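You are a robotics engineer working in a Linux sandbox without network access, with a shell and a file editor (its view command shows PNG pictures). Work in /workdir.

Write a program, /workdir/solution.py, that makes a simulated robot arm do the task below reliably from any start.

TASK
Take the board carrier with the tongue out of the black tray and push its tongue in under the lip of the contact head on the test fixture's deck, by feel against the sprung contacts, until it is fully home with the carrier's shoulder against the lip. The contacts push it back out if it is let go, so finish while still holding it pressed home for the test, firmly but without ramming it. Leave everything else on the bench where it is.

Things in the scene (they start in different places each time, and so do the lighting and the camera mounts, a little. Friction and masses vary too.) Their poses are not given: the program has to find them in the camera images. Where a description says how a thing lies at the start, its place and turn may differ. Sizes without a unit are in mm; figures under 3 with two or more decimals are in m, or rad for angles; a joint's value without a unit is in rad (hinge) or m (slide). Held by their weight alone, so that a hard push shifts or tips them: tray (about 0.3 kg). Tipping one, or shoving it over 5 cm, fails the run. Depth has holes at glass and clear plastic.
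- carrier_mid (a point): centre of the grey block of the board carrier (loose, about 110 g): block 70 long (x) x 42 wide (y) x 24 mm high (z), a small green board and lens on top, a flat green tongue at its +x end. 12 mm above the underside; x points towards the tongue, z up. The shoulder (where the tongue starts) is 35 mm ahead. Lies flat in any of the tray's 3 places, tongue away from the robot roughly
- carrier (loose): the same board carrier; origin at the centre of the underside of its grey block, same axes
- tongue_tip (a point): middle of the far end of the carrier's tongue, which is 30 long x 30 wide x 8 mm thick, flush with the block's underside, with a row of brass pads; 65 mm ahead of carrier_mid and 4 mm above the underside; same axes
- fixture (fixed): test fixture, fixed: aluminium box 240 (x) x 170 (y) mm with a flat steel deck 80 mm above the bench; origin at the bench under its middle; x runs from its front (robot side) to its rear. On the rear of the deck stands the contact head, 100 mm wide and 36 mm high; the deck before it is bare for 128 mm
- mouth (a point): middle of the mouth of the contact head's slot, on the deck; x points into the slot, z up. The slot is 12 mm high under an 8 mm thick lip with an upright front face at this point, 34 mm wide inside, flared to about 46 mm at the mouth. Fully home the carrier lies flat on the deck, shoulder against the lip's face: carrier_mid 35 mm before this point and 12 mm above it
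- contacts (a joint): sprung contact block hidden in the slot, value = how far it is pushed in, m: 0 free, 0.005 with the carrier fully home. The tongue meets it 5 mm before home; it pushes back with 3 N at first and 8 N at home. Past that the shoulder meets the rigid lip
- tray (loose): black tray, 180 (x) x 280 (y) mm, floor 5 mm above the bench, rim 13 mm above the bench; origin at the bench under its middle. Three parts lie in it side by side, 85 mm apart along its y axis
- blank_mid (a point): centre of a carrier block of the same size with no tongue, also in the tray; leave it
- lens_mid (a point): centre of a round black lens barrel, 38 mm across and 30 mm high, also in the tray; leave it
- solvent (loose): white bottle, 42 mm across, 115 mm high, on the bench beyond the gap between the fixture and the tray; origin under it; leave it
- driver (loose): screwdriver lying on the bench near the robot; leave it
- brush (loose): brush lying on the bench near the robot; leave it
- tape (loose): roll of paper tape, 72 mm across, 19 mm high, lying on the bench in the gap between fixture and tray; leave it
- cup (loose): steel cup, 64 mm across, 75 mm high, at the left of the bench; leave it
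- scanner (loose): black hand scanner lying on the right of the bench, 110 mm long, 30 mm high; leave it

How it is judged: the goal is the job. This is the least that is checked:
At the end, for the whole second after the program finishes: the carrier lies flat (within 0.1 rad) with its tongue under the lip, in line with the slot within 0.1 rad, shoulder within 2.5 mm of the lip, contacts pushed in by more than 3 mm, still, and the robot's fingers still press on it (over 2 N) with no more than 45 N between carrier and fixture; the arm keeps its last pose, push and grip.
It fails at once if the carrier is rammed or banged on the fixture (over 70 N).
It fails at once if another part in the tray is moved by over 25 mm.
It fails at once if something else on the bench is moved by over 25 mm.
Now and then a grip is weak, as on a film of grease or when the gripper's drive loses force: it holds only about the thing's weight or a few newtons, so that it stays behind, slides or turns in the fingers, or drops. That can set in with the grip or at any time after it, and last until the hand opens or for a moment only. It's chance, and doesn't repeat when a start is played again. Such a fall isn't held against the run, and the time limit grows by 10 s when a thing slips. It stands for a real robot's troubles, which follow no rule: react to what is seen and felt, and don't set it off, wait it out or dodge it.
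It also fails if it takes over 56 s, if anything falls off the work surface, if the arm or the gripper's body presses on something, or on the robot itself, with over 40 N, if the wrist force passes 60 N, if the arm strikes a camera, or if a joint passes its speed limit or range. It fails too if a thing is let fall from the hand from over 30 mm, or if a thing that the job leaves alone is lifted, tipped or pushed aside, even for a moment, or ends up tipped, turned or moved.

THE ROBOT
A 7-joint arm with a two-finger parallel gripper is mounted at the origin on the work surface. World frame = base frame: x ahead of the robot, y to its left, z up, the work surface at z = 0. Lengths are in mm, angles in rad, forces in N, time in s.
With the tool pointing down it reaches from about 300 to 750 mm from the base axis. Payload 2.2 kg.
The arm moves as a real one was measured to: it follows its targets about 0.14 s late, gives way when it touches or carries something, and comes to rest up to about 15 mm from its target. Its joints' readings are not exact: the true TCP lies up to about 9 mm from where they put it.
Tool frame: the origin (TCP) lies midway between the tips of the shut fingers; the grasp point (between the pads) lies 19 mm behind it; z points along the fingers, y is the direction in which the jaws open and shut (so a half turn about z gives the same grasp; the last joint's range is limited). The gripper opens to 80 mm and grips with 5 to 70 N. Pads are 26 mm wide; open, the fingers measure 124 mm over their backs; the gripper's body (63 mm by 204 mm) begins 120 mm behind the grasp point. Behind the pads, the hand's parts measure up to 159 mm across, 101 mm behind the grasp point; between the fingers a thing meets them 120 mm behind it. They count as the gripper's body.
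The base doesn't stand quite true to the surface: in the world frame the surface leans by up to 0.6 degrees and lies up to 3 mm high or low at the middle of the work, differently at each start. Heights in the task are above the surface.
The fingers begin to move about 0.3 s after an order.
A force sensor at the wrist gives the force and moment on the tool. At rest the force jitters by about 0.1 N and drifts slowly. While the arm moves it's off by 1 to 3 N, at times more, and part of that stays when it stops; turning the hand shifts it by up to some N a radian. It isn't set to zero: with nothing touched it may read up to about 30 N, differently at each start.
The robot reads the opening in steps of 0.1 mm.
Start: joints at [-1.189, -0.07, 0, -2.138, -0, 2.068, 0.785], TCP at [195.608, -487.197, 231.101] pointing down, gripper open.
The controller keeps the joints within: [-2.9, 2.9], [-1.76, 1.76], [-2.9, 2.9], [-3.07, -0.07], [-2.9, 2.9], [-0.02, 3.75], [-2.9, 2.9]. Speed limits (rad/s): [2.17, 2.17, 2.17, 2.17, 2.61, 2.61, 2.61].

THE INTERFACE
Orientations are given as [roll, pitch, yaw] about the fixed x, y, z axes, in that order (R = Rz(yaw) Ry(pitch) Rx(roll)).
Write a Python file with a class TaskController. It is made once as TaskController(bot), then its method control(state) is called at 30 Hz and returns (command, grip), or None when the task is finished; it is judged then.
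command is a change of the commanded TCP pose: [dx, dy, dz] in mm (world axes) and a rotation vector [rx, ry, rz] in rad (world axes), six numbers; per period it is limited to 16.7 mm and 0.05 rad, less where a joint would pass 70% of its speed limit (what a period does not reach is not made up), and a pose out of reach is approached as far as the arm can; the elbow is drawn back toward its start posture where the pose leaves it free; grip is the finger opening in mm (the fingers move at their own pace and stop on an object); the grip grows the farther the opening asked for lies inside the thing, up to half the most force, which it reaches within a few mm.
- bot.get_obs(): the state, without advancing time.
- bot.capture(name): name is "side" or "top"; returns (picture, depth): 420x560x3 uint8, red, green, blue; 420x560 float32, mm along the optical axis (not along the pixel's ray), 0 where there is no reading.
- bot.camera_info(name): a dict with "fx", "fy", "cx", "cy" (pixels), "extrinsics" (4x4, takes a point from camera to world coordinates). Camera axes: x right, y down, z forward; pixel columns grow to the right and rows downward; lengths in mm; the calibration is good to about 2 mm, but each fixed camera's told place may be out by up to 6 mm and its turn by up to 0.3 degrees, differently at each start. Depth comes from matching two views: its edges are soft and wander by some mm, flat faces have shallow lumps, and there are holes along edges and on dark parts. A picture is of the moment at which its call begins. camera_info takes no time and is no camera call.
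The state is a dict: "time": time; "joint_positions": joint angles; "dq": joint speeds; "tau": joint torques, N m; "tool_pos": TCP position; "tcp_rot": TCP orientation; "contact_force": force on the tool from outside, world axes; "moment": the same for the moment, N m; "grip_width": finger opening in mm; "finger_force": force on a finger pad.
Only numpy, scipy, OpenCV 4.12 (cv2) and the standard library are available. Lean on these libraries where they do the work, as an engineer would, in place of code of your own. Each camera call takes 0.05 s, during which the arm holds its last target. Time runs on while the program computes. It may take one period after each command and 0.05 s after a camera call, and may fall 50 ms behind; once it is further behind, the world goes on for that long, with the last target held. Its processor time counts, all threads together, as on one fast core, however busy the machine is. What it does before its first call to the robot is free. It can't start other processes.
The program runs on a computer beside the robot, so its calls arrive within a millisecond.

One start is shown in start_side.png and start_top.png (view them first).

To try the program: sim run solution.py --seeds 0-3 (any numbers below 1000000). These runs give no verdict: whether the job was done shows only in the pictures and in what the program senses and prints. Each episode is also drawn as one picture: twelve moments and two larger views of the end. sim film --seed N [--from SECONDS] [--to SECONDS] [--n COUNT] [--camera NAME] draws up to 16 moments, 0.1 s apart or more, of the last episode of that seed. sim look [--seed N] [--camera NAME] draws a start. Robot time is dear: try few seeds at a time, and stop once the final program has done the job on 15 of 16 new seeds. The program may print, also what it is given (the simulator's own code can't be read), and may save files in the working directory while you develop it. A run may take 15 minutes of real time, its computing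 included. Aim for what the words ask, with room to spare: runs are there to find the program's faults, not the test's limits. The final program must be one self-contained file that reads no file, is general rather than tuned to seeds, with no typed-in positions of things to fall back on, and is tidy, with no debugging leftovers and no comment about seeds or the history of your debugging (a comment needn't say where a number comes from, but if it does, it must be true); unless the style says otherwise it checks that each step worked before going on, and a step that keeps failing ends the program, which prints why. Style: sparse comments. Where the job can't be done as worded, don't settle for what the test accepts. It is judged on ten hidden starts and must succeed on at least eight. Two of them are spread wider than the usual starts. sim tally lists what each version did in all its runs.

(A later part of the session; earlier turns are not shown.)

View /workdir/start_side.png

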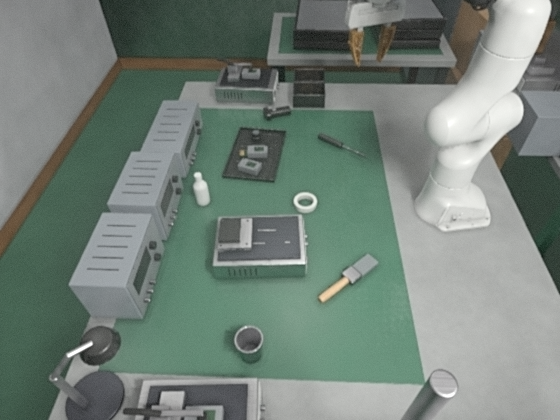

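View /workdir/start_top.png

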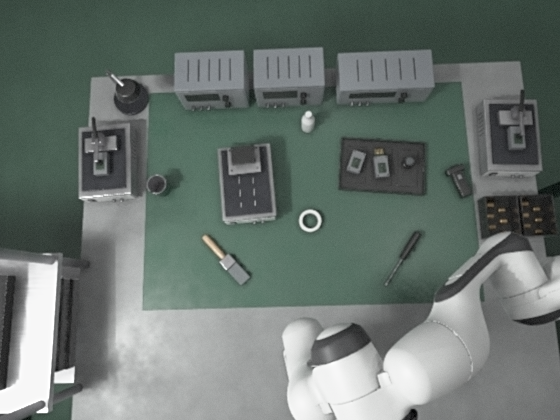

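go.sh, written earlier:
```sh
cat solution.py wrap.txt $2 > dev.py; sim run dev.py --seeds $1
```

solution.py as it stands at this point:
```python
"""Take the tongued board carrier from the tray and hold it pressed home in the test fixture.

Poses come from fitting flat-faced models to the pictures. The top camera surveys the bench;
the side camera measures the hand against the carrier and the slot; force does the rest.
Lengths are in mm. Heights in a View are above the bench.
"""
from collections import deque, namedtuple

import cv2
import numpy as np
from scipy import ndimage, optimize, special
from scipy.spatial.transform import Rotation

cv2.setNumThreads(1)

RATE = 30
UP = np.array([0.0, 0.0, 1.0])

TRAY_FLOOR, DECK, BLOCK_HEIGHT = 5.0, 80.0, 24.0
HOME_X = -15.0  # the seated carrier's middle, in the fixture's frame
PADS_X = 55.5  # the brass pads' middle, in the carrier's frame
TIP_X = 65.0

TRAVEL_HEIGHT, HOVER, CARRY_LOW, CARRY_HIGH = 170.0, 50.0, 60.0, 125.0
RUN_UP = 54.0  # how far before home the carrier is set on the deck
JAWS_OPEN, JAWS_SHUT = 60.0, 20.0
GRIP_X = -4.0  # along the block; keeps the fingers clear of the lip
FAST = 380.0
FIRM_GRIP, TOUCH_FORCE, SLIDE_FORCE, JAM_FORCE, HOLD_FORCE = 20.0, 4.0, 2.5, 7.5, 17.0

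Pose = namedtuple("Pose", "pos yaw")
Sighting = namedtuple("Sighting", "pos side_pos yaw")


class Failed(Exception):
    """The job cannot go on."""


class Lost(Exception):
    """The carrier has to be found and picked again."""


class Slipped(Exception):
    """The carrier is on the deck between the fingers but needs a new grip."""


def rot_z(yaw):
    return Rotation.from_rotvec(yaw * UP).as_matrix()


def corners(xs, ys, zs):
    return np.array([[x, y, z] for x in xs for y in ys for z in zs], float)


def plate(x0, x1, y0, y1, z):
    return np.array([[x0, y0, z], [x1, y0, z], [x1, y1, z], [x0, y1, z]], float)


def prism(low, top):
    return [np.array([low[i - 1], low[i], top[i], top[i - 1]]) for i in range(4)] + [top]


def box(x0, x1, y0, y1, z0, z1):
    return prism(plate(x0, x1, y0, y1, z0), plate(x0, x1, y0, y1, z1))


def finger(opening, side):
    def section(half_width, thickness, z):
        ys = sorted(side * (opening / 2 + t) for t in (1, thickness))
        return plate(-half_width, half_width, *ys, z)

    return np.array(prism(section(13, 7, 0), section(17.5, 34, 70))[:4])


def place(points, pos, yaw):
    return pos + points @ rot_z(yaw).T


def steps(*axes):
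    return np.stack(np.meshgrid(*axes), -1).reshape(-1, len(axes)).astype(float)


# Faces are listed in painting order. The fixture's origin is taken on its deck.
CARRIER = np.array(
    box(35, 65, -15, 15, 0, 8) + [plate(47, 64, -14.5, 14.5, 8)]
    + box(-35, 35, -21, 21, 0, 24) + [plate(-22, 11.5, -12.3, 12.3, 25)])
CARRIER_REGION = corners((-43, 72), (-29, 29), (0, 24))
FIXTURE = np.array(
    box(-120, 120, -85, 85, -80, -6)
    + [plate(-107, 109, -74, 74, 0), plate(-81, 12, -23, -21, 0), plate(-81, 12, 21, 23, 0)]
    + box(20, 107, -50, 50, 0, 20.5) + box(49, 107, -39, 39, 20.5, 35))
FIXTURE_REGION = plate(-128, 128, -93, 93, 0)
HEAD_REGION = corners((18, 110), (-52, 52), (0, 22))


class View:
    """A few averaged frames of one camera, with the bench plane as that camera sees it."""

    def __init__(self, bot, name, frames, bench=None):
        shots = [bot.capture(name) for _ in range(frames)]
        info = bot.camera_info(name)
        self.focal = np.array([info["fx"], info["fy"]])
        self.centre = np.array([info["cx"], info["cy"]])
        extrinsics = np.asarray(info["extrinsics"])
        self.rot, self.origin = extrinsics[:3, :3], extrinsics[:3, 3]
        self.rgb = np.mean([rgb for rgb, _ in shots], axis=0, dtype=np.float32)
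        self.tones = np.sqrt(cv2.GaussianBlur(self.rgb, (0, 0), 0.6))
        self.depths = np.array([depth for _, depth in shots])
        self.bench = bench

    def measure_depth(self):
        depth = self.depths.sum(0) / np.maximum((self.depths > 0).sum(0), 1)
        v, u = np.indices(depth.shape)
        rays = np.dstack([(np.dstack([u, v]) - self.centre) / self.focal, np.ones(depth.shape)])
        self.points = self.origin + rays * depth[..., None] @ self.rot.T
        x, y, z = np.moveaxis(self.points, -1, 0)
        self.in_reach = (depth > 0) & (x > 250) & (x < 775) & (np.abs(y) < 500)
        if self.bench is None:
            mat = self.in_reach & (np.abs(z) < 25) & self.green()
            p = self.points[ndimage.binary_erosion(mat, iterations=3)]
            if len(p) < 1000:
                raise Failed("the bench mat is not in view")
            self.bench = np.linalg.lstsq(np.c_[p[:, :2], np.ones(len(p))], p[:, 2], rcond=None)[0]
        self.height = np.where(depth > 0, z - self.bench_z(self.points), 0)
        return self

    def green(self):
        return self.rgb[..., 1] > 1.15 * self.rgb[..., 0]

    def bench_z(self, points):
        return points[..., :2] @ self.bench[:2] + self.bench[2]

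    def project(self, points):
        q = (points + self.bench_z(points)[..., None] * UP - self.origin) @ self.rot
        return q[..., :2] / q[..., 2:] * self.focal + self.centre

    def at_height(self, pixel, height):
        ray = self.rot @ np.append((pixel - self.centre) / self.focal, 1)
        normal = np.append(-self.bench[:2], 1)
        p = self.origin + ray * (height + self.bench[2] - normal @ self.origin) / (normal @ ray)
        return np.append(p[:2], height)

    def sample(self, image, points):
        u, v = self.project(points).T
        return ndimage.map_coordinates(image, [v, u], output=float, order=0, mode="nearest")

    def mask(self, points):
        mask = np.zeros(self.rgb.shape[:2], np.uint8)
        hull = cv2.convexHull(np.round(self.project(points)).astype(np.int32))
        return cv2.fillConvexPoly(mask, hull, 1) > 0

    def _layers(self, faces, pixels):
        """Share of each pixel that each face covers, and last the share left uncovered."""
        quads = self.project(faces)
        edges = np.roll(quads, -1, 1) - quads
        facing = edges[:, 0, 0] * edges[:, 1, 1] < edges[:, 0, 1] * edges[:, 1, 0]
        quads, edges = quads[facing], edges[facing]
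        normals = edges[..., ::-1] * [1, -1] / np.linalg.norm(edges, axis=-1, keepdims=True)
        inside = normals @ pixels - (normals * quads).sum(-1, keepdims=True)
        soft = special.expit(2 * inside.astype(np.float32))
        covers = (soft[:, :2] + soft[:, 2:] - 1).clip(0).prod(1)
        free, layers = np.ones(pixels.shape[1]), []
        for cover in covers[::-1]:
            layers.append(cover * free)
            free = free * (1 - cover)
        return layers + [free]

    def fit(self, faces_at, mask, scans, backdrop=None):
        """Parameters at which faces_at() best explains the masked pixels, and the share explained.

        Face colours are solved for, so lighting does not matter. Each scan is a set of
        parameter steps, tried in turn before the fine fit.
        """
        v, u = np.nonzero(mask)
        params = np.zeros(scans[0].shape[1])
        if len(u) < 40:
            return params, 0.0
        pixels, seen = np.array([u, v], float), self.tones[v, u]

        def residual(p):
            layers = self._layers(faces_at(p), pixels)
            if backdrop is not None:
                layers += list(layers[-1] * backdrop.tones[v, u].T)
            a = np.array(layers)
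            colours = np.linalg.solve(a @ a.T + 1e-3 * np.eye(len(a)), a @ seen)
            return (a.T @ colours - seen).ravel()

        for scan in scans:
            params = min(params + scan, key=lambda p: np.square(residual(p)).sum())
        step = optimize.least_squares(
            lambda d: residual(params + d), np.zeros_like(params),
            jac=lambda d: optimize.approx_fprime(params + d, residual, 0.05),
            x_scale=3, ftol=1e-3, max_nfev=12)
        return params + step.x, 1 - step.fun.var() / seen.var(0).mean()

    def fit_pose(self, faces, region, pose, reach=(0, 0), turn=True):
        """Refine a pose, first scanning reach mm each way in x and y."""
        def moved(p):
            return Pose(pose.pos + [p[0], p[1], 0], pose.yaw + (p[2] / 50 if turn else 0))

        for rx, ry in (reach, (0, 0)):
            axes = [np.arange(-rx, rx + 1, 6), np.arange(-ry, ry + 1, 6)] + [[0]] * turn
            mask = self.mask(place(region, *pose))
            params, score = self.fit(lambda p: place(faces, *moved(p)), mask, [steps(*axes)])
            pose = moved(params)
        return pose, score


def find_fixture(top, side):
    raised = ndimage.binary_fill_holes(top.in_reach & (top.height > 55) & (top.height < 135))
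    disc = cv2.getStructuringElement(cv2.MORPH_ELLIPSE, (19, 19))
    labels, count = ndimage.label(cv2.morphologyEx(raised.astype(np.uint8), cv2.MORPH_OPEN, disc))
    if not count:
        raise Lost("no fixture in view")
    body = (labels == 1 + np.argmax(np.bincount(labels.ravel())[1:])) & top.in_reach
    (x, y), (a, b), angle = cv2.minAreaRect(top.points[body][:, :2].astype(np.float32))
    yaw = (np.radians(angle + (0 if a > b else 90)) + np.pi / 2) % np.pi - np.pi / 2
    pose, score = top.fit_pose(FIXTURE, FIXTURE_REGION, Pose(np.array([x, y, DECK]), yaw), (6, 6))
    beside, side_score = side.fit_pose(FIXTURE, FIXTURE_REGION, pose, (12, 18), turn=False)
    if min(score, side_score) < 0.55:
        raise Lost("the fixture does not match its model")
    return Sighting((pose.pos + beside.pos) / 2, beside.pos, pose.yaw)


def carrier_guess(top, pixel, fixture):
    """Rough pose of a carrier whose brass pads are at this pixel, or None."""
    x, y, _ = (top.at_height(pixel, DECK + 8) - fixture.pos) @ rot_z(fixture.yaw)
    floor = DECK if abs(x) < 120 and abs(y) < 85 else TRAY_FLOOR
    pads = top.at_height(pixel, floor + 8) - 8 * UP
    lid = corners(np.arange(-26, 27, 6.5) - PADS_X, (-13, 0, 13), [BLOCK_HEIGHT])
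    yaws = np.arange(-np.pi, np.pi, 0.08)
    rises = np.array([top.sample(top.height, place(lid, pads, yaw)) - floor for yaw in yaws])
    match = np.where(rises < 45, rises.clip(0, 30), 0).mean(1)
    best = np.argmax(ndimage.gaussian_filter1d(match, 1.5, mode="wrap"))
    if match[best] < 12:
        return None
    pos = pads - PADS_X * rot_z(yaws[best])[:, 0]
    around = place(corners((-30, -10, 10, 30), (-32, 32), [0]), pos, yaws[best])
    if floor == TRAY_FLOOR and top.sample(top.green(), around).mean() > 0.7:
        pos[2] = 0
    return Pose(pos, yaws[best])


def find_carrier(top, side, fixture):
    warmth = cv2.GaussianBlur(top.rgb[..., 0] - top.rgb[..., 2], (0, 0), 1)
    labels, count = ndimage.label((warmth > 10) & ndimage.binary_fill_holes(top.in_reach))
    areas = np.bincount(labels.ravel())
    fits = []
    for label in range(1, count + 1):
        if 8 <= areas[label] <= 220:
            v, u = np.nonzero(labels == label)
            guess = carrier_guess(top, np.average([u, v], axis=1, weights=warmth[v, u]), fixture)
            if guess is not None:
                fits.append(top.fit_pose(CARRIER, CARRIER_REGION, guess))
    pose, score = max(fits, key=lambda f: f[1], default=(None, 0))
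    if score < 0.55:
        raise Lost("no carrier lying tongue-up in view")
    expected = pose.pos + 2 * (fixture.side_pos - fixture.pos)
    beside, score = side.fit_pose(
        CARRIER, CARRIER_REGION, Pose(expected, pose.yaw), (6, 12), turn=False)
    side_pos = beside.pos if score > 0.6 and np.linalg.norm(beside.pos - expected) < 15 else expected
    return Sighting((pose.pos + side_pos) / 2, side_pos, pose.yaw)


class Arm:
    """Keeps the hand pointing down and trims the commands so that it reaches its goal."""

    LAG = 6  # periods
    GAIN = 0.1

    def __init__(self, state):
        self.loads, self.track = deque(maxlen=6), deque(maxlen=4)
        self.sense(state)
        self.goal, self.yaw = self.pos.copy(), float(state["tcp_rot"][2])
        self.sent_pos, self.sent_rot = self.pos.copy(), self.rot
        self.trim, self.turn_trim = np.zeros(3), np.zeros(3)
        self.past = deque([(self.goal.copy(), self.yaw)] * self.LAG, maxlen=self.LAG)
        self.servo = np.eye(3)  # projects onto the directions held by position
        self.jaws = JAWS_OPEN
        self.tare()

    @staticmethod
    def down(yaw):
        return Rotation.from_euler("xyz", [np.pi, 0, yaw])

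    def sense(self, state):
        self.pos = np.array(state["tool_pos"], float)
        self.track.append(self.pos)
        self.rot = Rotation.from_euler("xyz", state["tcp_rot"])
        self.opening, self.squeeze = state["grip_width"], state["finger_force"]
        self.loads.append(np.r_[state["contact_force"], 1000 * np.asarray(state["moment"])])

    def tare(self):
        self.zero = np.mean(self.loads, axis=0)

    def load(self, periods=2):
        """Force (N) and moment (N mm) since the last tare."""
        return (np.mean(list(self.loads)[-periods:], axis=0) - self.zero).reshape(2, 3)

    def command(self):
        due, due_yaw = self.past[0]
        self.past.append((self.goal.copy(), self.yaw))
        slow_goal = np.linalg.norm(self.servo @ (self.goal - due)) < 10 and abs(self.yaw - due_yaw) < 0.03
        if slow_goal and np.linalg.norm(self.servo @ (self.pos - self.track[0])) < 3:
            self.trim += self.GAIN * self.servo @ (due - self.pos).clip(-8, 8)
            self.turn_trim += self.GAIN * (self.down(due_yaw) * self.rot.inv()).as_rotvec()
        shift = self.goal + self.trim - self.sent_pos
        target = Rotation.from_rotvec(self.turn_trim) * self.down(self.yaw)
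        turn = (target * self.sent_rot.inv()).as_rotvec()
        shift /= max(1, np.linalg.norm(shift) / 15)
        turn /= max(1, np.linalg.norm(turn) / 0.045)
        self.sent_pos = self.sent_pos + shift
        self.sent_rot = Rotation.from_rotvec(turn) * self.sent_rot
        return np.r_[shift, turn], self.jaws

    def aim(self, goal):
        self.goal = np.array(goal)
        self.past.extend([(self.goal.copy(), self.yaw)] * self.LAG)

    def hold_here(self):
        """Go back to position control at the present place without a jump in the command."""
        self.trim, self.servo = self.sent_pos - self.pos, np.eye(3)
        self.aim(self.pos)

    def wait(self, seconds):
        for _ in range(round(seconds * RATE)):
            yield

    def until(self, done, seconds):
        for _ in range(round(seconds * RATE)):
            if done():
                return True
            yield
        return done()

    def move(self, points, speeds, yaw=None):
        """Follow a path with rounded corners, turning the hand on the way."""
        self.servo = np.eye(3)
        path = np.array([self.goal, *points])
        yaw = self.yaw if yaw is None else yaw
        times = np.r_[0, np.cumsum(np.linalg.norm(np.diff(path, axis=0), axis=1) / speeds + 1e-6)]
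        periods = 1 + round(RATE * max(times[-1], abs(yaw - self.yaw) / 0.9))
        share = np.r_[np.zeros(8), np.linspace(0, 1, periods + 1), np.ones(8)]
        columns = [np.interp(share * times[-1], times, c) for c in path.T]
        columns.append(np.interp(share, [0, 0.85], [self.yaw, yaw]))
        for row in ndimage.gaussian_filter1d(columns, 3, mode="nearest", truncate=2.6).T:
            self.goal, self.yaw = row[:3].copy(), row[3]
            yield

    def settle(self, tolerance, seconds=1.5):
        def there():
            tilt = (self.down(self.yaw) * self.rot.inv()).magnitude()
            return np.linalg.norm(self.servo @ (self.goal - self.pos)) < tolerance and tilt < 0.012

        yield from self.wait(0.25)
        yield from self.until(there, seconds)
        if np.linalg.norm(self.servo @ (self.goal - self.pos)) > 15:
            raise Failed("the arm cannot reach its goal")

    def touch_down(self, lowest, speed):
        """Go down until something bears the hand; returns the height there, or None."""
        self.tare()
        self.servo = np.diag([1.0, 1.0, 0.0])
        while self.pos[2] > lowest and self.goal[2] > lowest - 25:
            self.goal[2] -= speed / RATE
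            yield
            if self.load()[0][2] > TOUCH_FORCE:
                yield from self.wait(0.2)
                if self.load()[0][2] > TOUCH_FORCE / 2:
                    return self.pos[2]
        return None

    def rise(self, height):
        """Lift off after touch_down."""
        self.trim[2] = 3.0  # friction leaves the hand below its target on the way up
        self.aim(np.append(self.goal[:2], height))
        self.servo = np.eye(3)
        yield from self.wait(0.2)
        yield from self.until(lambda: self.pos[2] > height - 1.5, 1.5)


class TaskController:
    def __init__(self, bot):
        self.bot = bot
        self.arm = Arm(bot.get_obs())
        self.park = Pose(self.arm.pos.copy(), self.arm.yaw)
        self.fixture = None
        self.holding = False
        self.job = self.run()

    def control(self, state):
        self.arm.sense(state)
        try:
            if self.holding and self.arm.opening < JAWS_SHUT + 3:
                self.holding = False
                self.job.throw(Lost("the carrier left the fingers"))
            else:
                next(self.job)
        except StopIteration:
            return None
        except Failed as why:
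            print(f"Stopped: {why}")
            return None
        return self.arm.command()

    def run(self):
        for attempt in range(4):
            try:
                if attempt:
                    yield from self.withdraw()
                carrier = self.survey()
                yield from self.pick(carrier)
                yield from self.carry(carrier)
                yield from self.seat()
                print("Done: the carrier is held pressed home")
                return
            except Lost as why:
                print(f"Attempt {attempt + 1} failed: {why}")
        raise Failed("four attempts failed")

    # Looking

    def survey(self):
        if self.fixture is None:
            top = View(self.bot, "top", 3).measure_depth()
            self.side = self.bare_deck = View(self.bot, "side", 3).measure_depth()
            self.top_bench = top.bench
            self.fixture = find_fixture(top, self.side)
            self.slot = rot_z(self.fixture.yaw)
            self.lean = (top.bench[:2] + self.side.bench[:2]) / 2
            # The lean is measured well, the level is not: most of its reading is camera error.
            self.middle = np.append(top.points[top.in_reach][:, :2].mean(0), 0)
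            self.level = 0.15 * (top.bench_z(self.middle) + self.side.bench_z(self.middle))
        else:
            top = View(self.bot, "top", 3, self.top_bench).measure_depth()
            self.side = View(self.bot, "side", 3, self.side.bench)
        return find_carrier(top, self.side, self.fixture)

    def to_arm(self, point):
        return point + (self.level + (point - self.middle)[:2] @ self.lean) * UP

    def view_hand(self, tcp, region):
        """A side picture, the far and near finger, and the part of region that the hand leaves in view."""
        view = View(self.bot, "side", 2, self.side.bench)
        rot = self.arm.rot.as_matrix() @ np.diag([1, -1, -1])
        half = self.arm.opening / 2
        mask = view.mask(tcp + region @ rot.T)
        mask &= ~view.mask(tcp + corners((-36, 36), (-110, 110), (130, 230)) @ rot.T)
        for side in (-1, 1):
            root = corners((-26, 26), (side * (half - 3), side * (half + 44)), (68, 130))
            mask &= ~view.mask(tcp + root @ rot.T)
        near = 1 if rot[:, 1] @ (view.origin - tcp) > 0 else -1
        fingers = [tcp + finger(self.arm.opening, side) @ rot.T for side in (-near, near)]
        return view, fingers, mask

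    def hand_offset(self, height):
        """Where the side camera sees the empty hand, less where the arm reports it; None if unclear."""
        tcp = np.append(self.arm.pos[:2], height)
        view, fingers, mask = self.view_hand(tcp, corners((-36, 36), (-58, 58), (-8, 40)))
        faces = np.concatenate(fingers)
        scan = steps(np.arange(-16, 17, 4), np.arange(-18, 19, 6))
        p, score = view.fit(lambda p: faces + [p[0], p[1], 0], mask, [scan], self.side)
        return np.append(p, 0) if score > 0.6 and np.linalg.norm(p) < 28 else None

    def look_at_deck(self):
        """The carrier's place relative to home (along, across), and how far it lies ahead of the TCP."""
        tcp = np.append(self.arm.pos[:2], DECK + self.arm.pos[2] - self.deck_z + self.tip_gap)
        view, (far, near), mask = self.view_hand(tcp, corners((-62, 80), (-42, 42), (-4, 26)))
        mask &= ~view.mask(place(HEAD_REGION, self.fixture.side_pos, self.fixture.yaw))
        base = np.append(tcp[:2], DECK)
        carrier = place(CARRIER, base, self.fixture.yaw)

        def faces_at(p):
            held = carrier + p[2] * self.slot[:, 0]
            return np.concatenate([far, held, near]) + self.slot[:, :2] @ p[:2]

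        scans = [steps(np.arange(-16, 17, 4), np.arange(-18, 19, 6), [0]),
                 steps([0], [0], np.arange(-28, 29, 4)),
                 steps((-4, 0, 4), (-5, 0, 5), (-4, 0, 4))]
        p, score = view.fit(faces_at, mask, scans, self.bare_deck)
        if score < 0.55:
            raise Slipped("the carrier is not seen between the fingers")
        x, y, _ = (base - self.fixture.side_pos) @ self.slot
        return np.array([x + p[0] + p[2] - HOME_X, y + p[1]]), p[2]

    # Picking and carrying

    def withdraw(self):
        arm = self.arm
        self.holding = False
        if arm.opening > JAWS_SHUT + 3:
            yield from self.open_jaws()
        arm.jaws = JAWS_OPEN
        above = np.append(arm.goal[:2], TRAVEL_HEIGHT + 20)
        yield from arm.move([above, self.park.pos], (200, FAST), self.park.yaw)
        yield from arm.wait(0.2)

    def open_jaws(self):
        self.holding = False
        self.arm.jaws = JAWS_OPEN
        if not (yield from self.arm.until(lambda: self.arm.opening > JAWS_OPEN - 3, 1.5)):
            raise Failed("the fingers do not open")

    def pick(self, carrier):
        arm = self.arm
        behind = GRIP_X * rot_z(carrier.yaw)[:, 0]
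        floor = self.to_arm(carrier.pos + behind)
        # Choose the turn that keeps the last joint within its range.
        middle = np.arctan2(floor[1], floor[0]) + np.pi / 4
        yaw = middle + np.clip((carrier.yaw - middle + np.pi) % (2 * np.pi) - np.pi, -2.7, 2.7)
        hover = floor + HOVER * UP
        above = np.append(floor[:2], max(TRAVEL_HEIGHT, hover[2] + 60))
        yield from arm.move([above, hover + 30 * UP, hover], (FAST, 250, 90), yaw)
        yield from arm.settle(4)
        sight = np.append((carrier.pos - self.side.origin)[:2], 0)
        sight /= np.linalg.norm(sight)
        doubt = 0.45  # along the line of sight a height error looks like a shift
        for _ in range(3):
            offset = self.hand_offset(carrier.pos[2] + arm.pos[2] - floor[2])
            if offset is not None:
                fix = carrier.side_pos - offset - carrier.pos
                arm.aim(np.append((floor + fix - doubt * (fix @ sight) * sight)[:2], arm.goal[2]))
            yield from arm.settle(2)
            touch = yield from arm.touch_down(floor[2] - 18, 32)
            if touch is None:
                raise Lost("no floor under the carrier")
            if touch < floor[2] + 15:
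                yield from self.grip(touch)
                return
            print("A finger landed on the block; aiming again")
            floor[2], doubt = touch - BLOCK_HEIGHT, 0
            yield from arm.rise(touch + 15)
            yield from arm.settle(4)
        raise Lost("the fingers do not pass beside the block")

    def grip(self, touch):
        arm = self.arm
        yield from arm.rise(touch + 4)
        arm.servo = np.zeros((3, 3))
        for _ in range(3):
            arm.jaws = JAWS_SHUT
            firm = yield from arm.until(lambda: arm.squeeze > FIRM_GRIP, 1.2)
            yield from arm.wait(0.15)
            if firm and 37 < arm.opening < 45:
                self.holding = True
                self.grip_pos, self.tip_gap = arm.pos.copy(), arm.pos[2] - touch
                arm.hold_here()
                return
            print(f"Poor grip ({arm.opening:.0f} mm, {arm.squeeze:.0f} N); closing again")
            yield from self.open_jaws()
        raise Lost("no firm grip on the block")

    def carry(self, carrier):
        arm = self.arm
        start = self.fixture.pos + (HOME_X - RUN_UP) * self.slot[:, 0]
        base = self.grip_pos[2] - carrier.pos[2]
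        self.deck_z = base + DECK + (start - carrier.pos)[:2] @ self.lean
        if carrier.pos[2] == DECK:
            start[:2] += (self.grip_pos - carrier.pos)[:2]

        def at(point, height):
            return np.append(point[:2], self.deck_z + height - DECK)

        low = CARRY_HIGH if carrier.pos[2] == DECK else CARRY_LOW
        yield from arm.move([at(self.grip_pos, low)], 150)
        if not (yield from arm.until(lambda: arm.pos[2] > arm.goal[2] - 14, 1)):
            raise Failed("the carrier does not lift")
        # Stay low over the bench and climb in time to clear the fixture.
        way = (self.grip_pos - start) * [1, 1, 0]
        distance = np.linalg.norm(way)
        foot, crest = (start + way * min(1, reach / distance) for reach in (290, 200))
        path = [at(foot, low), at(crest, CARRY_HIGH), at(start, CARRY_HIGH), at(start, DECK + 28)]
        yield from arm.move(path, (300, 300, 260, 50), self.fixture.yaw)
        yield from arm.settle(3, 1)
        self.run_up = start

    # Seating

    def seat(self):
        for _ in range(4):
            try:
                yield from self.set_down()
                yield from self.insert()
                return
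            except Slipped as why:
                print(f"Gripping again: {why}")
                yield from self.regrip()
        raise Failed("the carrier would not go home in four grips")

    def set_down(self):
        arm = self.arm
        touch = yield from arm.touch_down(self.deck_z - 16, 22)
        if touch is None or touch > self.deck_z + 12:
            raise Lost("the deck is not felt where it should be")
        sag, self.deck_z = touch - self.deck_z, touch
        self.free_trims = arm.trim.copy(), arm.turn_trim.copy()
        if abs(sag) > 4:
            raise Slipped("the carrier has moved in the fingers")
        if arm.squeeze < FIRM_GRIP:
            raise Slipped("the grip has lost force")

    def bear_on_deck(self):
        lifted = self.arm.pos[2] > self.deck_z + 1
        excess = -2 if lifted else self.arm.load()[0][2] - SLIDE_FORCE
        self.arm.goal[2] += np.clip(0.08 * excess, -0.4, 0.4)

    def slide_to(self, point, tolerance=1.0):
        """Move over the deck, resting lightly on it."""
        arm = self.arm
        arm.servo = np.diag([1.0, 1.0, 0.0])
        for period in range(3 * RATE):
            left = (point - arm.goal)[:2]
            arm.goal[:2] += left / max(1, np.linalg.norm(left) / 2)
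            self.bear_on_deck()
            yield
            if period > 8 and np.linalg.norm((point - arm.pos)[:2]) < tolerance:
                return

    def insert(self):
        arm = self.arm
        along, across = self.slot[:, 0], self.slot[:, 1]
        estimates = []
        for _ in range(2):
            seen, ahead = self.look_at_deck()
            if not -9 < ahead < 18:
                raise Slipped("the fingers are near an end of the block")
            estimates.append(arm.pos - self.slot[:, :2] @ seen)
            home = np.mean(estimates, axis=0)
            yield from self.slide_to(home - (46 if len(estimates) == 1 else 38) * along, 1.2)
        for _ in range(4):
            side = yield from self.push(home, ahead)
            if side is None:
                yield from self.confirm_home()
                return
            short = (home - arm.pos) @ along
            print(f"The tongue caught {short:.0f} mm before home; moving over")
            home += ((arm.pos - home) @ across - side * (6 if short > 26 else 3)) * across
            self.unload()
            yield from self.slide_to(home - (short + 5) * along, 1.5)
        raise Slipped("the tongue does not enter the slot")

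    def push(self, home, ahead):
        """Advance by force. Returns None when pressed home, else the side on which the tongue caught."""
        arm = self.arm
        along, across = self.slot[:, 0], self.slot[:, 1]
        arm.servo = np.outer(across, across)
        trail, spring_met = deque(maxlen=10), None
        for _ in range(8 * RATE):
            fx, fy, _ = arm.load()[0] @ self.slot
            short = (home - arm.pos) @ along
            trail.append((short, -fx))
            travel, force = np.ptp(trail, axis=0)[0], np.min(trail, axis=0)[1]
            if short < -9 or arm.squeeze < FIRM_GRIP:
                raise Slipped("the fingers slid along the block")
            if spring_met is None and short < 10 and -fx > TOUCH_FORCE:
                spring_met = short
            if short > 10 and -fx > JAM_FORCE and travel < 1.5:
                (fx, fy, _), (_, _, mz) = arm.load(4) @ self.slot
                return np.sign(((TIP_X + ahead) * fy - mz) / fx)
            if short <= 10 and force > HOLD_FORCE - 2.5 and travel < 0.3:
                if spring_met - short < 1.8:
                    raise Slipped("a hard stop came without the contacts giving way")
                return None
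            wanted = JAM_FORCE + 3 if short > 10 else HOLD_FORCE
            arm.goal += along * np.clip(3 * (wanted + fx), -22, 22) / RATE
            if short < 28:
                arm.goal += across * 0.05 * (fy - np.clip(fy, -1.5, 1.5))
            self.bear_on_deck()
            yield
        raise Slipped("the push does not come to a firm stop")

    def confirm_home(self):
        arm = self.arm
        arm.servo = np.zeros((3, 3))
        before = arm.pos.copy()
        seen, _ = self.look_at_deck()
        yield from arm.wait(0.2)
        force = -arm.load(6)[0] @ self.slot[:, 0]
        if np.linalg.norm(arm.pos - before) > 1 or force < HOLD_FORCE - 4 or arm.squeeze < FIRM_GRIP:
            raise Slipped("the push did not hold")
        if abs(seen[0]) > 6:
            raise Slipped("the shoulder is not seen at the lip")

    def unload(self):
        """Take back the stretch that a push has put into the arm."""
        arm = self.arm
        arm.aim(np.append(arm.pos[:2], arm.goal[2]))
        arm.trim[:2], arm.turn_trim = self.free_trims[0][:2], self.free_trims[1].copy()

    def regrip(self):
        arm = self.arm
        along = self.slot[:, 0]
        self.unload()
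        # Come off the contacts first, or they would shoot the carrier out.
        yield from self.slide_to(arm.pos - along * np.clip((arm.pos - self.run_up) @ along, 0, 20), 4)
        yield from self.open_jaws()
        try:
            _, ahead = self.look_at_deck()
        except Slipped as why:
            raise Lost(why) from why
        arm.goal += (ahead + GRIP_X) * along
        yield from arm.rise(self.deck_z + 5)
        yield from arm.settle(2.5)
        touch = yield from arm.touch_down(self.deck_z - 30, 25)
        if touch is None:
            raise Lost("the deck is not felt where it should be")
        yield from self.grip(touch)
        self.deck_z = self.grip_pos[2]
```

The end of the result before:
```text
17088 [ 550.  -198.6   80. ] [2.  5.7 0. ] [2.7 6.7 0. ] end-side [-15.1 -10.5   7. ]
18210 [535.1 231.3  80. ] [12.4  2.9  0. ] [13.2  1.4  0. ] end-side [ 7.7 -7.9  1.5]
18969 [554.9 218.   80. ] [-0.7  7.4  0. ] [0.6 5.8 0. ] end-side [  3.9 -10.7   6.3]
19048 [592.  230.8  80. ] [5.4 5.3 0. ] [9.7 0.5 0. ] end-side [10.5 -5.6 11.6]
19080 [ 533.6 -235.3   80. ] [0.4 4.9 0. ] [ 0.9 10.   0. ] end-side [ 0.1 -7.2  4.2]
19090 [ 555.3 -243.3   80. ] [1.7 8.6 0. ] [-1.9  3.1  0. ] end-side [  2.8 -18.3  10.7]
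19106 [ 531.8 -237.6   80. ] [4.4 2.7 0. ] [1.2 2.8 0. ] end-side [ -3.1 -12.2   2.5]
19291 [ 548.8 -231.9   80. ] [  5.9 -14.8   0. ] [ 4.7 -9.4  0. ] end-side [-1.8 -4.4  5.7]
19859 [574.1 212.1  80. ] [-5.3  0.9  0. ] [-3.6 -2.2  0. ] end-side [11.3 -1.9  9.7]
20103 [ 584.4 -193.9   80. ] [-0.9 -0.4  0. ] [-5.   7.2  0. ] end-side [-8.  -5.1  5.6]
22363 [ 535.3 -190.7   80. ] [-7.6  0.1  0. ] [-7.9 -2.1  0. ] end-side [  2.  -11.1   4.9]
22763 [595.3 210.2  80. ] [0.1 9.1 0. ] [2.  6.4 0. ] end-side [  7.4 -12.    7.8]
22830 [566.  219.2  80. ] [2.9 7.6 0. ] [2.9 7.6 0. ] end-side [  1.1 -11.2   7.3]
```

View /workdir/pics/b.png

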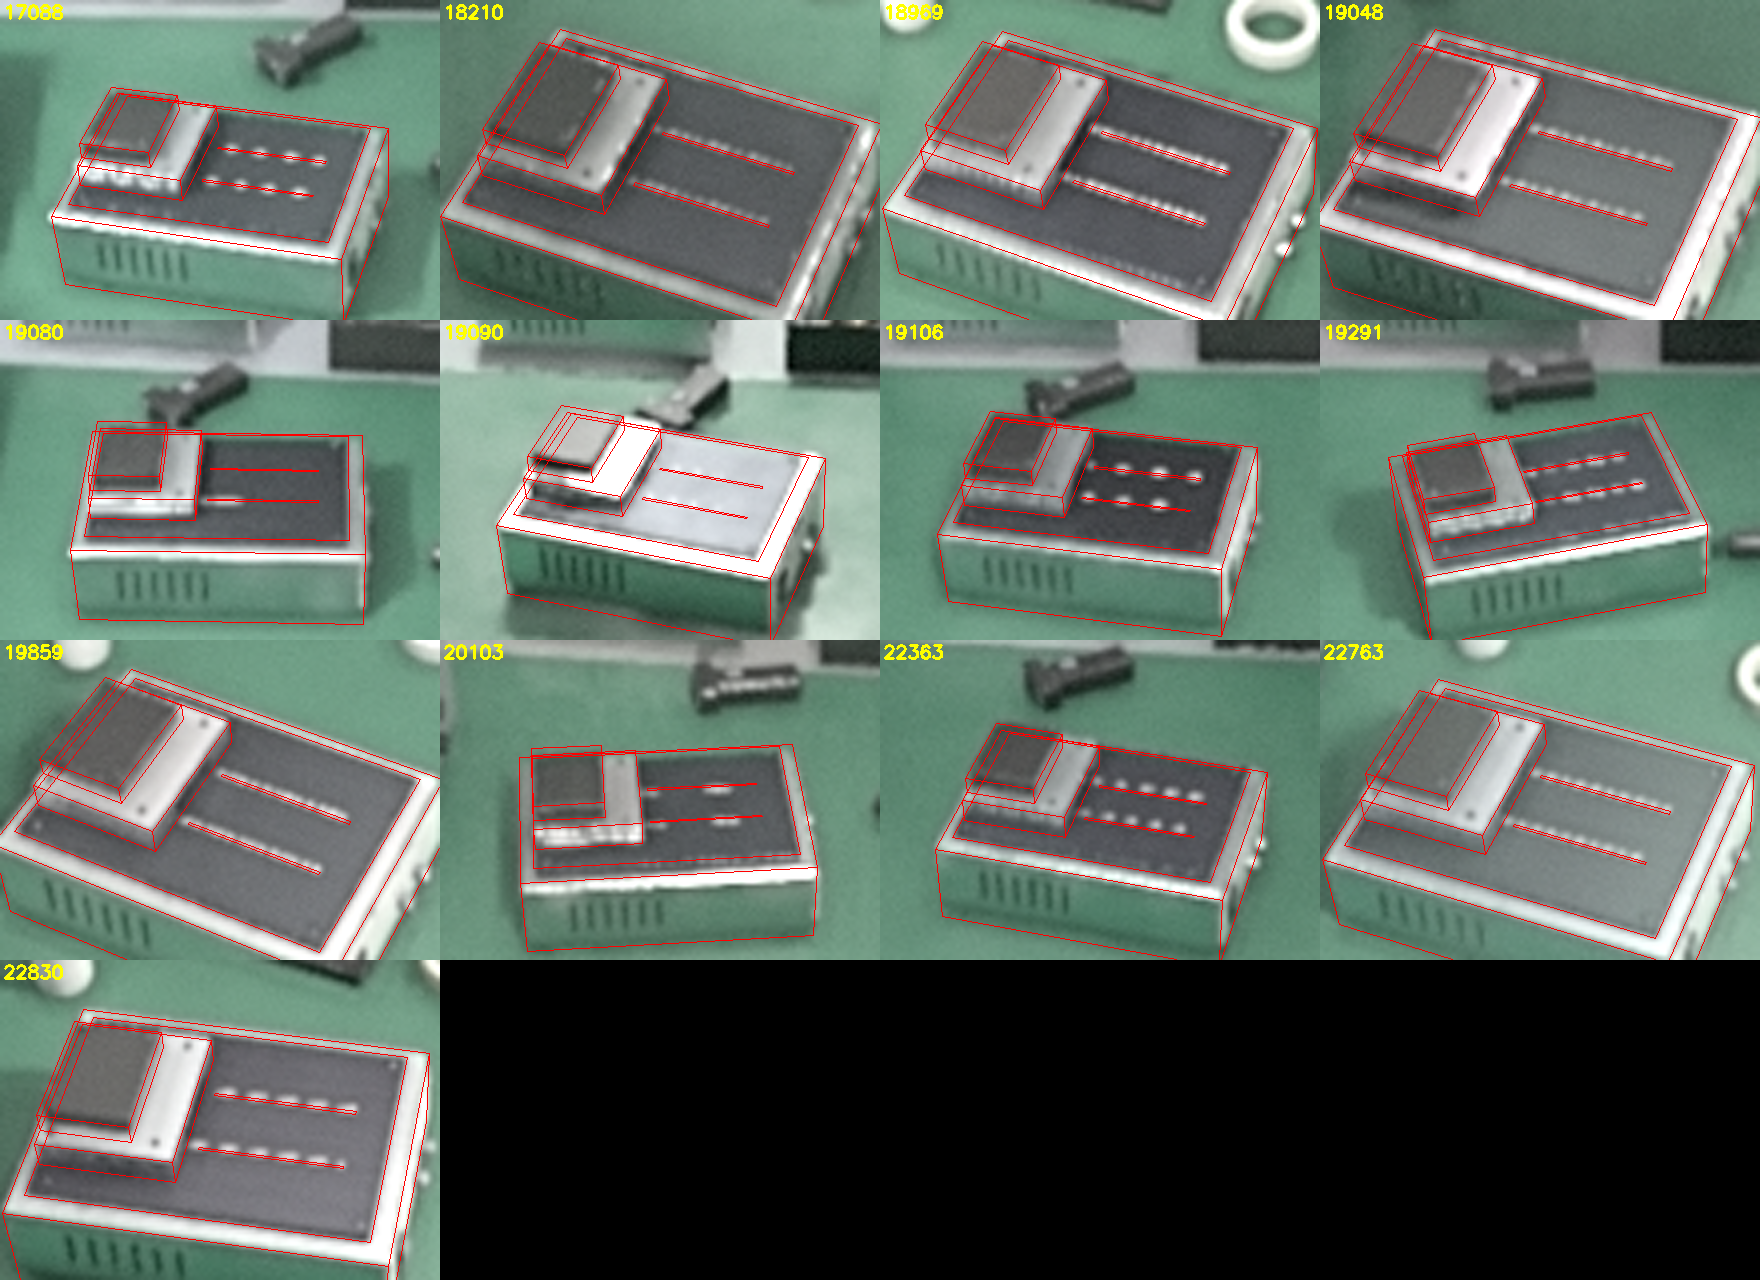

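```bash
cd /workdir; cat > lg3.py <<'E'
import pickle,glob,numpy as np
from solution import rot_z
np.set_printoptions(precision=1,suppress=True,linewidth=200)
for f in sorted(glob.glob('data/run*.pkl')):
    L=pickle.load(open(f,'rb'))['log']
    g=[l for l in L if l['tag'].startswith('pick.grip') and l['grip_width']<59]
    print(f,[(round(l['grip_width']),round(l['finger_force'],1)) for l in g[:8]])
    i0=None
    for i,l in enumerate(L):
        if l['tag']=='pick.touch_down.wait' and L[i+1]['tag']!=l['tag']:
            R=rot_z(l['tcp_rot'][2]);F,M=np.mean([x['load'] for x in L[i-3:i+1]],0)@R
            print('     z %.1f'%l['tool_pos'][2],F,M,[round((M[0]-k*F[1])/F[2],1) for k in(200,250,300)])
E
python3 lg3.py
```

```text
data/run17088.pkl [(59, 0.0), (57, 0.0), (54, 0.0), (51, 0.0), (48, 0.2), (44, 0.2), (41, 12.2), (40, 34.9)]
     z 8.2 [-2.8 -2.3 10.5] [-479.4  963.4   17.8] [np.float64(-2.1), np.float64(8.8), np.float64(19.7)]
data/run18210.pkl [(59, 0.0), (57, 0.0), (54, 0.0), (51, 0.0), (48, 0.9), (44, 0.6), (41, 12.0), (40, 35.0)]
     z 27.3 [-2.2  0.9  7.7] [119.  714.  -65.4] [np.float64(-8.8), np.float64(-14.9), np.float64(-20.9)]
     z 3.5 [-3.   1.4 10.3] [ 347.  1064.3  -55.2] [np.float64(5.8), np.float64(-1.2), np.float64(-8.2)]
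data/run18969.pkl [(59, 0.0), (57, 0.0), (54, 0.0), (51, 0.0), (48, 0.0), (44, 0.0), (41, 12.1), (40, 35.0)]
     z 4.0 [-1.6  0.3  3.8] [ 95.1 426.5  11.7] [np.float64(7.0), np.float64(2.5), np.float64(-2.0)]
data/run19048.pkl [(59, 0.0), (57, 0.0), (54, 0.0), (51, 0.7), (48, 0.3), (44, 0.2), (41, 11.5), (40, 34.9)]
     z 9.6 [-0.9  0.2  3.6] [-15.9 356.2 -31.5] [np.float64(-13.8), np.float64(-16.1), np.float64(-18.4)]
data/run19080.pkl [(59, 0.0), (57, 0.0), (54, 0.0), (51, 0.0), (48, 0.0), (44, 0.1), (41, 11.6), (40, 34.9)]
     z 4.1 [-2.5 -2.8  7.5] [-663.5  798.7   21. ] [np.float64(-13.0), np.float64(5.8), np.float64(24.6)]
data/run19090.pkl [(59, 0.2), (57, 0.2), (54, 0.2), (51, 0.2), (48, 0.2), (44, 0.2), (41, 11.9), (40, 35.0)]
     z 5.8 [-3.2 -1.6  9. ] [-577.5  992.7  -19.8] [np.float64(-29.5), np.float64(-20.7), np.float64(-12.0)]
data/run19106.pkl [(59, 0.0), (57, 0.0), (54, 0.0), (51, 0.0), (48, 0.0), (44, 0.0), (41, 12.2), (40, 35.0)]
     z 7.4 [-1.8 -1.9  7.9] [-412.2  547.6   24.4] [np.float64(-3.8), np.float64(8.2), np.float64(20.3)]
data/run19291.pkl [(59, 0.0), (57, 0.0), (54, 0.0), (51, 0.0), (48, 0.1), (44, 0.5), (41, 11.9), (40, 35.0)]
     z 5.7 [-1.2 -2.3  8.4] [-648.3  475.     1.6] [np.float64(-23.4), np.float64(-10.1), np.float64(3.2)]
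data/run19859.pkl [(59, 0.0), (57, 0.0), (54, 0.0), (51, 0.0), (48, 0.0), (44, 0.0), (41, 11.9), (40, 35.0)]
     z 7.2 [-2.4  1.7  7.2] [471.6 862.1  -7.2] [np.float64(19.3), np.float64(7.8), np.float64(-3.6)]
data/run20103.pkl [(59, 0.0), (57, 0.0), (54, 0.0), (51, 0.0), (48, 0.6), (44, 0.2), (41, 12.2), (40, 34.9)]
     z 4.7 [-1.5 -1.3  4.3] [-475.3  497.3  -22.2] [np.float64(-51.2), np.float64(-36.7), np.float64(-22.1)]
data/run22363.pkl [(59, 0.0), (57, 0.0), (54, 0.0), (51, 0.0), (48, 0.0), (44, 0.0), (41, 12.3), (40, 35.0)]
     z 6.4 [-1.4 -2.2  8.3] [-640.3  530.6    8. ] [np.float64(-25.2), np.float64(-12.2), np.float64(0.8)]
data/run22763.pkl [(59, 0.0), (57, 0.0), (54, 0.0), (51, 0.3), (48, 0.1), (44, 0.1), (41, 11.9), (40, 34.9)]
     z 6.1 [-1.6  1.6  6.5] [495.7 471.6   2.2] [np.float64(27.6), np.float64(15.4), np.float64(3.2)]
data/run22830.pkl [(59, 0.0), (57, 0.0), (54, 0.0), (51, 0.8), (48, 0.4), (44, 0.2), (41, 12.1), (40, 34.9)]
     z 7.4 [-2.9 -1.1  9.3] [-392.8  943.5  -10.8] [np.float64(-18.1), np.float64(-12.1), np.float64(-6.1)]
```

```bash
cd /workdir; cp solution.py v1.py; python3 - <<'E'
s=open('solution.py').read()
def rep(a,b):
    global s
    assert s.count(a)==1,a
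    s=s.replace(a,b)
def cut(a,b,new=''):
    global s
    i=s.index(a);j=s.index(b,i) if b else len(s)
    s=s[:i]+new+s[j:]
rep('''Poses come from fitting flat-faced models to the pictures. The top camera surveys the bench;
the side camera measures the hand against the carrier and the slot; force does the rest.
''','''Poses come from fitting flat-faced models to the pictures. The hand hides the slot, so the
mouth is found by feel: the tongue touches the head beside it and slides along until it drops in.
''')
cut('class Slipped','def rot_z')
rep("HEAD_REGION = corners((18, 110), (-52, 52), (0, 22))\n","")
rep("""HOME_X = -15.0  # the seated carrier's middle, in the fixture's frame
PADS_X = 55.5  # the brass pads' middle, in the carrier's frame
TIP_X = 65.0
""","""LIP_X = 20.0  # in the fixture's frame
PADS_X, TIP_X = 55.5, 65.0  # in the carrier's frame
TONGUE = 30.0
""")
rep("RUN_UP = 54.0  # how far before home the carrier is set on the deck\n","RUN_UP, BESIDE = 26.0, 33.0  # the tongue is set down this far before and beside the mouth\n")
rep("JAWS_OPEN, JAWS_SHUT = 60.0, 20.0","JAWS_OPEN, JAWS_SHUT = 62.0, 20.0")
rep("""    if min(score, side_score) < 0.55:
        raise Lost("the fixture does not match its model")
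    return Sighting((pose.pos + beside.pos) / 2, beside.pos, pose.yaw)
""","""    if score < 0.5:
        raise Lost("the fixture does not match its model")
    side_pos = beside.pos if side_score > 0.6 else pose.pos
    return Sighting((pose.pos + side_pos) / 2, side_pos, pose.yaw)
""")
rep("""            self.trim += self.GAIN * self.servo @ (due - self.pos).clip(-8, 8)
""","""            self.trim += self.GAIN * limited(self.servo @ (due - self.pos), 8)
""")
rep("""        shift = self.goal + self.trim - self.sent_pos
""","""        shift = limited(self.goal + self.trim - self.sent_pos, 15)
""")
rep("""        turn = (target * self.sent_rot.inv()).as_rotvec()
        shift /= max(1, np.linalg.norm(shift) / 15)
        turn /= max(1, np.linalg.norm(turn) / 0.045)
""","""        turn = limited((target * self.sent_rot.inv()).as_rotvec(), 0.045)
""")
rep("def corners(","""def limited(vector, length):
    return vector / max(1, np.linalg.norm(vector) / length)


def corners(""")
rep("self.side = self.bare_deck = View","self.side = View")
cut("    def view_hand","    # Picking and carrying",'''    def hand_offset(self, height):
        """Where the side camera sees the empty hand, less where the arm reports it; None if unclear."""
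        view = View(self.bot, "side", 2, self.side.bench)
        tcp = np.append(self.arm.pos[:2], height)
        rot = self.arm.rot.as_matrix() @ np.diag([1, -1, -1])
        half = self.arm.opening / 2
        tips, body = corners((-36, 36), (-58, 58), (-8, 40)), corners((-36, 36), (-110, 110), (130, 230))
        roots = [corners((-26, 26), (s * (half - 3), s * (half + 44)), (68, 130)) for s in (-1, 1)]
        mask = view.mask(tcp + tips @ rot.T)
        for cover in [body] + roots:
            mask &= ~view.mask(tcp + cover @ rot.T)
        near = 1 if rot[:, 1] @ (view.origin - tcp) > 0 else -1
        faces = tcp + np.concatenate([finger(half, s) for s in (-near, near)]) @ rot.T
        scan = steps(np.arange(-16, 17, 4), np.arange(-18, 19, 6))
        p, score = view.fit(lambda p: faces + [p[0], p[1], 0], mask, [scan], self.side)
        return np.append(p, 0) if score > 0.6 and np.linalg.norm(p) < 28 else None

''')
rep("def finger(opening, side):","def finger(half_opening, side):")
rep("side * (opening / 2 + t)","side * (half_opening + t)")
rep("""            floor[2], doubt = touch - BLOCK_HEIGHT, 0
""","""            floor[2], doubt = touch - BLOCK_HEIGHT, 0
            arm.jaws += 5
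""")
rep("self.grip_pos, self.tip_gap = arm.pos.copy(), arm.pos[2] - touch","self.grip_pos = arm.pos.copy()")
rep("""        start = self.fixture.pos + (HOME_X - RUN_UP) * self.slot[:, 0]
""","""        self.side_of_slot = 1 if (carrier.pos - self.fixture.pos) @ self.slot[:, 1] > 0 else -1
        start = self.fixture.pos + self.slot @ [LIP_X - RUN_UP - TIP_X, self.side_of_slot * BESIDE, 0]
""")
rep("        self.run_up = start\n","")
cut("    def seat(self):",None,'''    def seat(self):
        yield from self.set_down()
        face = None
        try:
            face = yield from self.find_face()
            yield from self.find_mouth(face)
            yield from self.push_home(face + TONGUE)
        except Lost:
            # Draw the tongue out first, or the contacts would shoot the carrier out when let go.
            inside = 0 if face is None else np.clip(self.place_on_deck()[0] - face, 0, TONGUE)
            yield from self.back_off(inside + 10, 0)
            raise

    def place_on_deck(self):
        return self.arm.pos @ self.slot[:, :2]

    def set_down(self):
        arm = self.arm
        touch = yield from arm.touch_down(self.deck_z - 16, 22)
        if touch is None:
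            raise Lost("the deck is not felt where it should be")
        if abs(touch - self.deck_z) > 4.5:
            raise Lost("the carrier has moved in the fingers")
        self.deck_z = touch
        self.free_trims = arm.trim.copy(), arm.turn_trim.copy()
        self.trail = deque(maxlen=8)

    def bear_on_deck(self):
        lifted = self.arm.pos[2] > self.deck_z + 1.5
        excess = -2 if lifted else self.arm.load()[0][2] - REST_FORCE
        self.arm.goal[2] += np.clip(0.08 * excess, -0.4, 0.4)

    def press(self, force):
        """One period of pushing towards the slot. Returns the recent travel and least push."""
        arm = self.arm
        if arm.squeeze < FIRM_GRIP:
            raise Lost("the grip has lost force")
        push = -arm.load()[0] @ self.slot[:, 0]
        arm.servo = np.outer(self.slot[:, 1], self.slot[:, 1])
        arm.goal += self.slot[:, 0] * np.clip(4 * (force - push), -22, 22) / RATE
        self.bear_on_deck()
        self.trail.append((self.place_on_deck()[0], push))
        places, pushes = np.transpose(self.trail)
        return np.ptp(places), pushes.min()

    def find_face(self):
        """Bring the tongue against the head beside the mouth; returns the TCP's place there."""
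        start = self.place_on_deck()[0]
        for _ in range(6 * RATE):
            travel, push = self.press(FEEL_FORCE + 2.5)
            if push > FEEL_FORCE - 1.5 and travel < 0.5:
                return self.place_on_deck()[0]
            if self.place_on_deck()[0] > start + RUN_UP + 24:
                break
            yield
        raise Lost("the head is not felt where it should be")

    def find_mouth(self, face):
        """Slide the tongue along the head until it drops in, then head for the slot's middle."""
        arm = self.arm
        inward = -self.side_of_slot * self.slot[:, 1]
        start = arm.pos.copy()
        for _ in range(7 * RATE):
            self.press(FEEL_FORCE)
            if self.place_on_deck()[0] > face + 2.5:
                arm.goal += inward * ((arm.pos - arm.goal) @ inward + 5)
                return
            if (arm.pos - start) @ inward > BESIDE + 18:
                break
            if (arm.goal - arm.pos) @ inward < 8:
                arm.goal += inward * 13 / RATE
            yield
        raise Lost("the mouth is not felt where it should be")

    def push_home(self, home):
        arm = self.arm
        spring_met, catches = None, 0
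        for _ in range(14 * RATE):
            short = home - self.place_on_deck()[0]
            travel, push = self.press(JAM_FORCE + 3 if short > 8 else HOLD_FORCE + 1)
            (fx, fy, _), (_, _, mz) = arm.load(4) @ self.slot
            arm.goal += self.slot[:, 1] * 0.06 * (fy - np.clip(fy, -1.5, 1.5))
            if spring_met is None and short < 8 and -fx > TOUCH_FORCE:
                spring_met = short
            if short < -4.5:
                raise Lost("the fingers slid along the block")
            if short > 8 and push > JAM_FORCE and travel < 0.5:
                catches += 1
                if catches > 3:
                    raise Lost("the tongue keeps catching in the slot")
                print(f"The tongue caught {short:.0f} mm before home; moving over")
                caught_at = (TIP_X * fy - mz) / fx
                yield from self.back_off(3, -3 * np.sign(caught_at))
            elif spring_met is not None and push > HOLD_FORCE - 1.5 and travel < 0.2:
                if short > 1.5 or spring_met - short < 1.8:
                    raise Lost("the carrier stopped short of home")
                return (yield from self.confirm_hold())
            yield
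        raise Lost("the push does not come to a firm stop")

    def confirm_hold(self):
        arm = self.arm
        arm.servo = np.zeros((3, 3))
        before = arm.pos.copy()
        yield from arm.wait(0.4)
        push = -arm.load(6)[0] @ self.slot[:, 0]
        if np.linalg.norm(arm.pos - before) > 1 or push < HOLD_FORCE - 4 or arm.squeeze < FIRM_GRIP:
            raise Lost("the push did not hold")

    def back_off(self, back, aside):
        """Take out the stretch that pushing put into the arm, and slide over the deck."""
        arm = self.arm
        arm.aim(np.append(arm.pos[:2], arm.goal[2]))
        arm.trim[:2], arm.turn_trim = self.free_trims[0][:2], self.free_trims[1].copy()
        arm.servo = np.diag([1.0, 1.0, 0.0])
        point = (arm.pos + self.slot @ [-back, aside, 0])[:2]
        for period in range(2 * RATE):
            arm.goal[:2] += limited(point - arm.goal[:2], 1.5)
            self.bear_on_deck()
            yield
            if period > 10 and np.linalg.norm(point - arm.pos[:2]) < 1.5 + 0.1 * back:
                break
        self.trail.clear()
''')
rep("FIRM_GRIP, TOUCH_FORCE, SLIDE_FORCE, JAM_FORCE, HOLD_FORCE = 20.0, 4.0, 2.5, 7.5, 17.0","FIRM_GRIP = 20.0\nREST_FORCE, TOUCH_FORCE, FEEL_FORCE, JAM_FORCE, HOLD_FORCE = 2.5, 4.0, 5.5, 7.5, 17.0")
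open('solution.py','w').write(s)

s=open('wrap.txt').read()
cut("    def look_at_deck","    def set_down",'''    def find_face(s):
        p=s.place_on_deck();r=yield from super().find_face();s.face=r;s.p0=s.place_on_deck();print('  t=%.1f face after'%s.st['time'],s.p0-p,'side',s.side_of_slot);return r
    def find_mouth(s,f):
        yield from super().find_mouth(f);s.p1=s.place_on_deck();print('  t=%.1f mouth after'%s.st['time'],s.p1-s.p0)
    def push_home(s,h):
        try:yield from super().push_home(h)
        finally:print('  t=%.1f end: past home %.1f, lateral from entry %.1f'%(s.st['time'],s.place_on_deck()[0]-h,(s.p1-s.place_on_deck())[1]*s.side_of_slot))
''')
rep("""        z=s.deck_z
        try:yield from super().set_down()
        finally:print('  t=%.1f sag %.1f gap %.1f'%(s.st['time'],s.deck_z-z,s.tip_gap))""","""        z=s.deck_z
        try:yield from super().set_down()
        finally:print('  t=%.1f sag %.1f'%(s.st['time'],s.arm.pos[2]-z))""")
rep("if r is None:","if r is None or 55.5<st['time']<55.54:")
open('wrap.txt','w').write(s)
E
sh go.sh 8,11,12,13 | grep -v drawn
```

```text
seed 8: ran (31.53 s, 0.53 s of it while the program computed)
  peaks (forces smoothed over 0.04 s; joint_speed as a share of its limit): {'wrist_N': 23.61, 'joint_speed': 0.36}
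  printed:
      t=0.0 fixture [550.5 265.4  80. ] 0.2 carrier [ 562.6 -321.     5. ] -0.27
      t=3.4 hand [-2.2 -3.1  0. ] 0.85
      t=14.3 sag 3.3
      t=16.4 face after [23.3 -0.7] side -1
      t=18.4 mouth after [ 2.8 24.4]
      t=22.0 end: past home 0.9, lateral from entry 5.1
    Attempt 1 failed: the push did not hold
    Attempt 2 failed: no carrier lying tongue-up in view
    Attempt 3 failed: no carrier lying tongue-up in view
    Attempt 4 failed: no carrier lying tongue-up in view
    Stopped: four attempts failed
      END 21784 t=29.9 F [-8.1  0.8  0.8] tilt [ 1.2  1.8 -0.1] w 62.014 sq 0
seed 11: ran (21.59 s, 0.53 s of it while the program computed)
  peaks (forces smoothed over 0.04 s; joint_speed as a share of its limit): {'wrist_N': 17.7, 'joint_speed': 0.31}
  printed:
      t=0.0 fixture [535.1 231.3  80. ] -0.33 carrier [ 428.1 -213.     5. ] -0.04
      t=3.3 hand [ 5.  -9.7  0. ] 0.97
      t=12.6 sag 0.8
      t=14.7 face after [30.2 -1.8] side -1
      t=16.8 mouth after [ 2.8 26. ]
      t=20.3 end: past home 1.0, lateral from entry 6.3
    Done: the carrier is held pressed home
      END 18210 t=20.3 F [-16.9   1.7   3.8] tilt [ 1.5 11.3  1.9] w 39.895 sq 35
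seed 12: ran (25.03 s, 0.37 s of it while the program computed)
  peaks (forces smoothed over 0.04 s; joint_speed as a share of its limit): {'wrist_N': 22.28, 'joint_speed': 0.44}
  printed:
      t=0.0 fixture [ 555.3 -243.2   80. ] -0.23 carrier [442.7 281.4   5. ] 0.11
      t=4.3 hand [-2.7  1.2  0. ] 0.97
      t=14.8 sag 1.2
      t=17.0 face after [26.4  1. ] side 1
      t=20.2 mouth after [  3.6 -41.4]
      t=23.7 end: past home 0.0, lateral from entry 6.0
    Done: the carrier is held pressed home
      END 19090 t=23.7 F [-19.7  -1.4   6.2] tilt [ 4.1 13.3  0.4] w 39.895 sq 35
seed 13: ran (24.72 s, 0.42 s of it while the program computed)
  peaks (forces smoothed over 0.04 s; joint_speed as a share of its limit): {'wrist_N': 22.37, 'joint_speed': 0.45}
  printed:
      t=0.0 fixture [ 535.4 -190.8   80. ] -0.17 carrier [529.8 264.7   5. ] -0.42
      t=4.8 hand [-7.2  4.3  0. ] 0.92
      t=14.7 sag 0.8
      t=16.6 face after [22.7 -0.5] side 1
      t=19.6 mouth after [  4.1 -34.8]
      t=23.4 end: past home 0.2, lateral from entry 5.3
    Done: the carrier is held pressed home
      END 22363 t=23.4 F [-19.5  -0.2   6.1] tilt [ 3.8 13.1  0.5] w 39.895 sq 35
4 run
```

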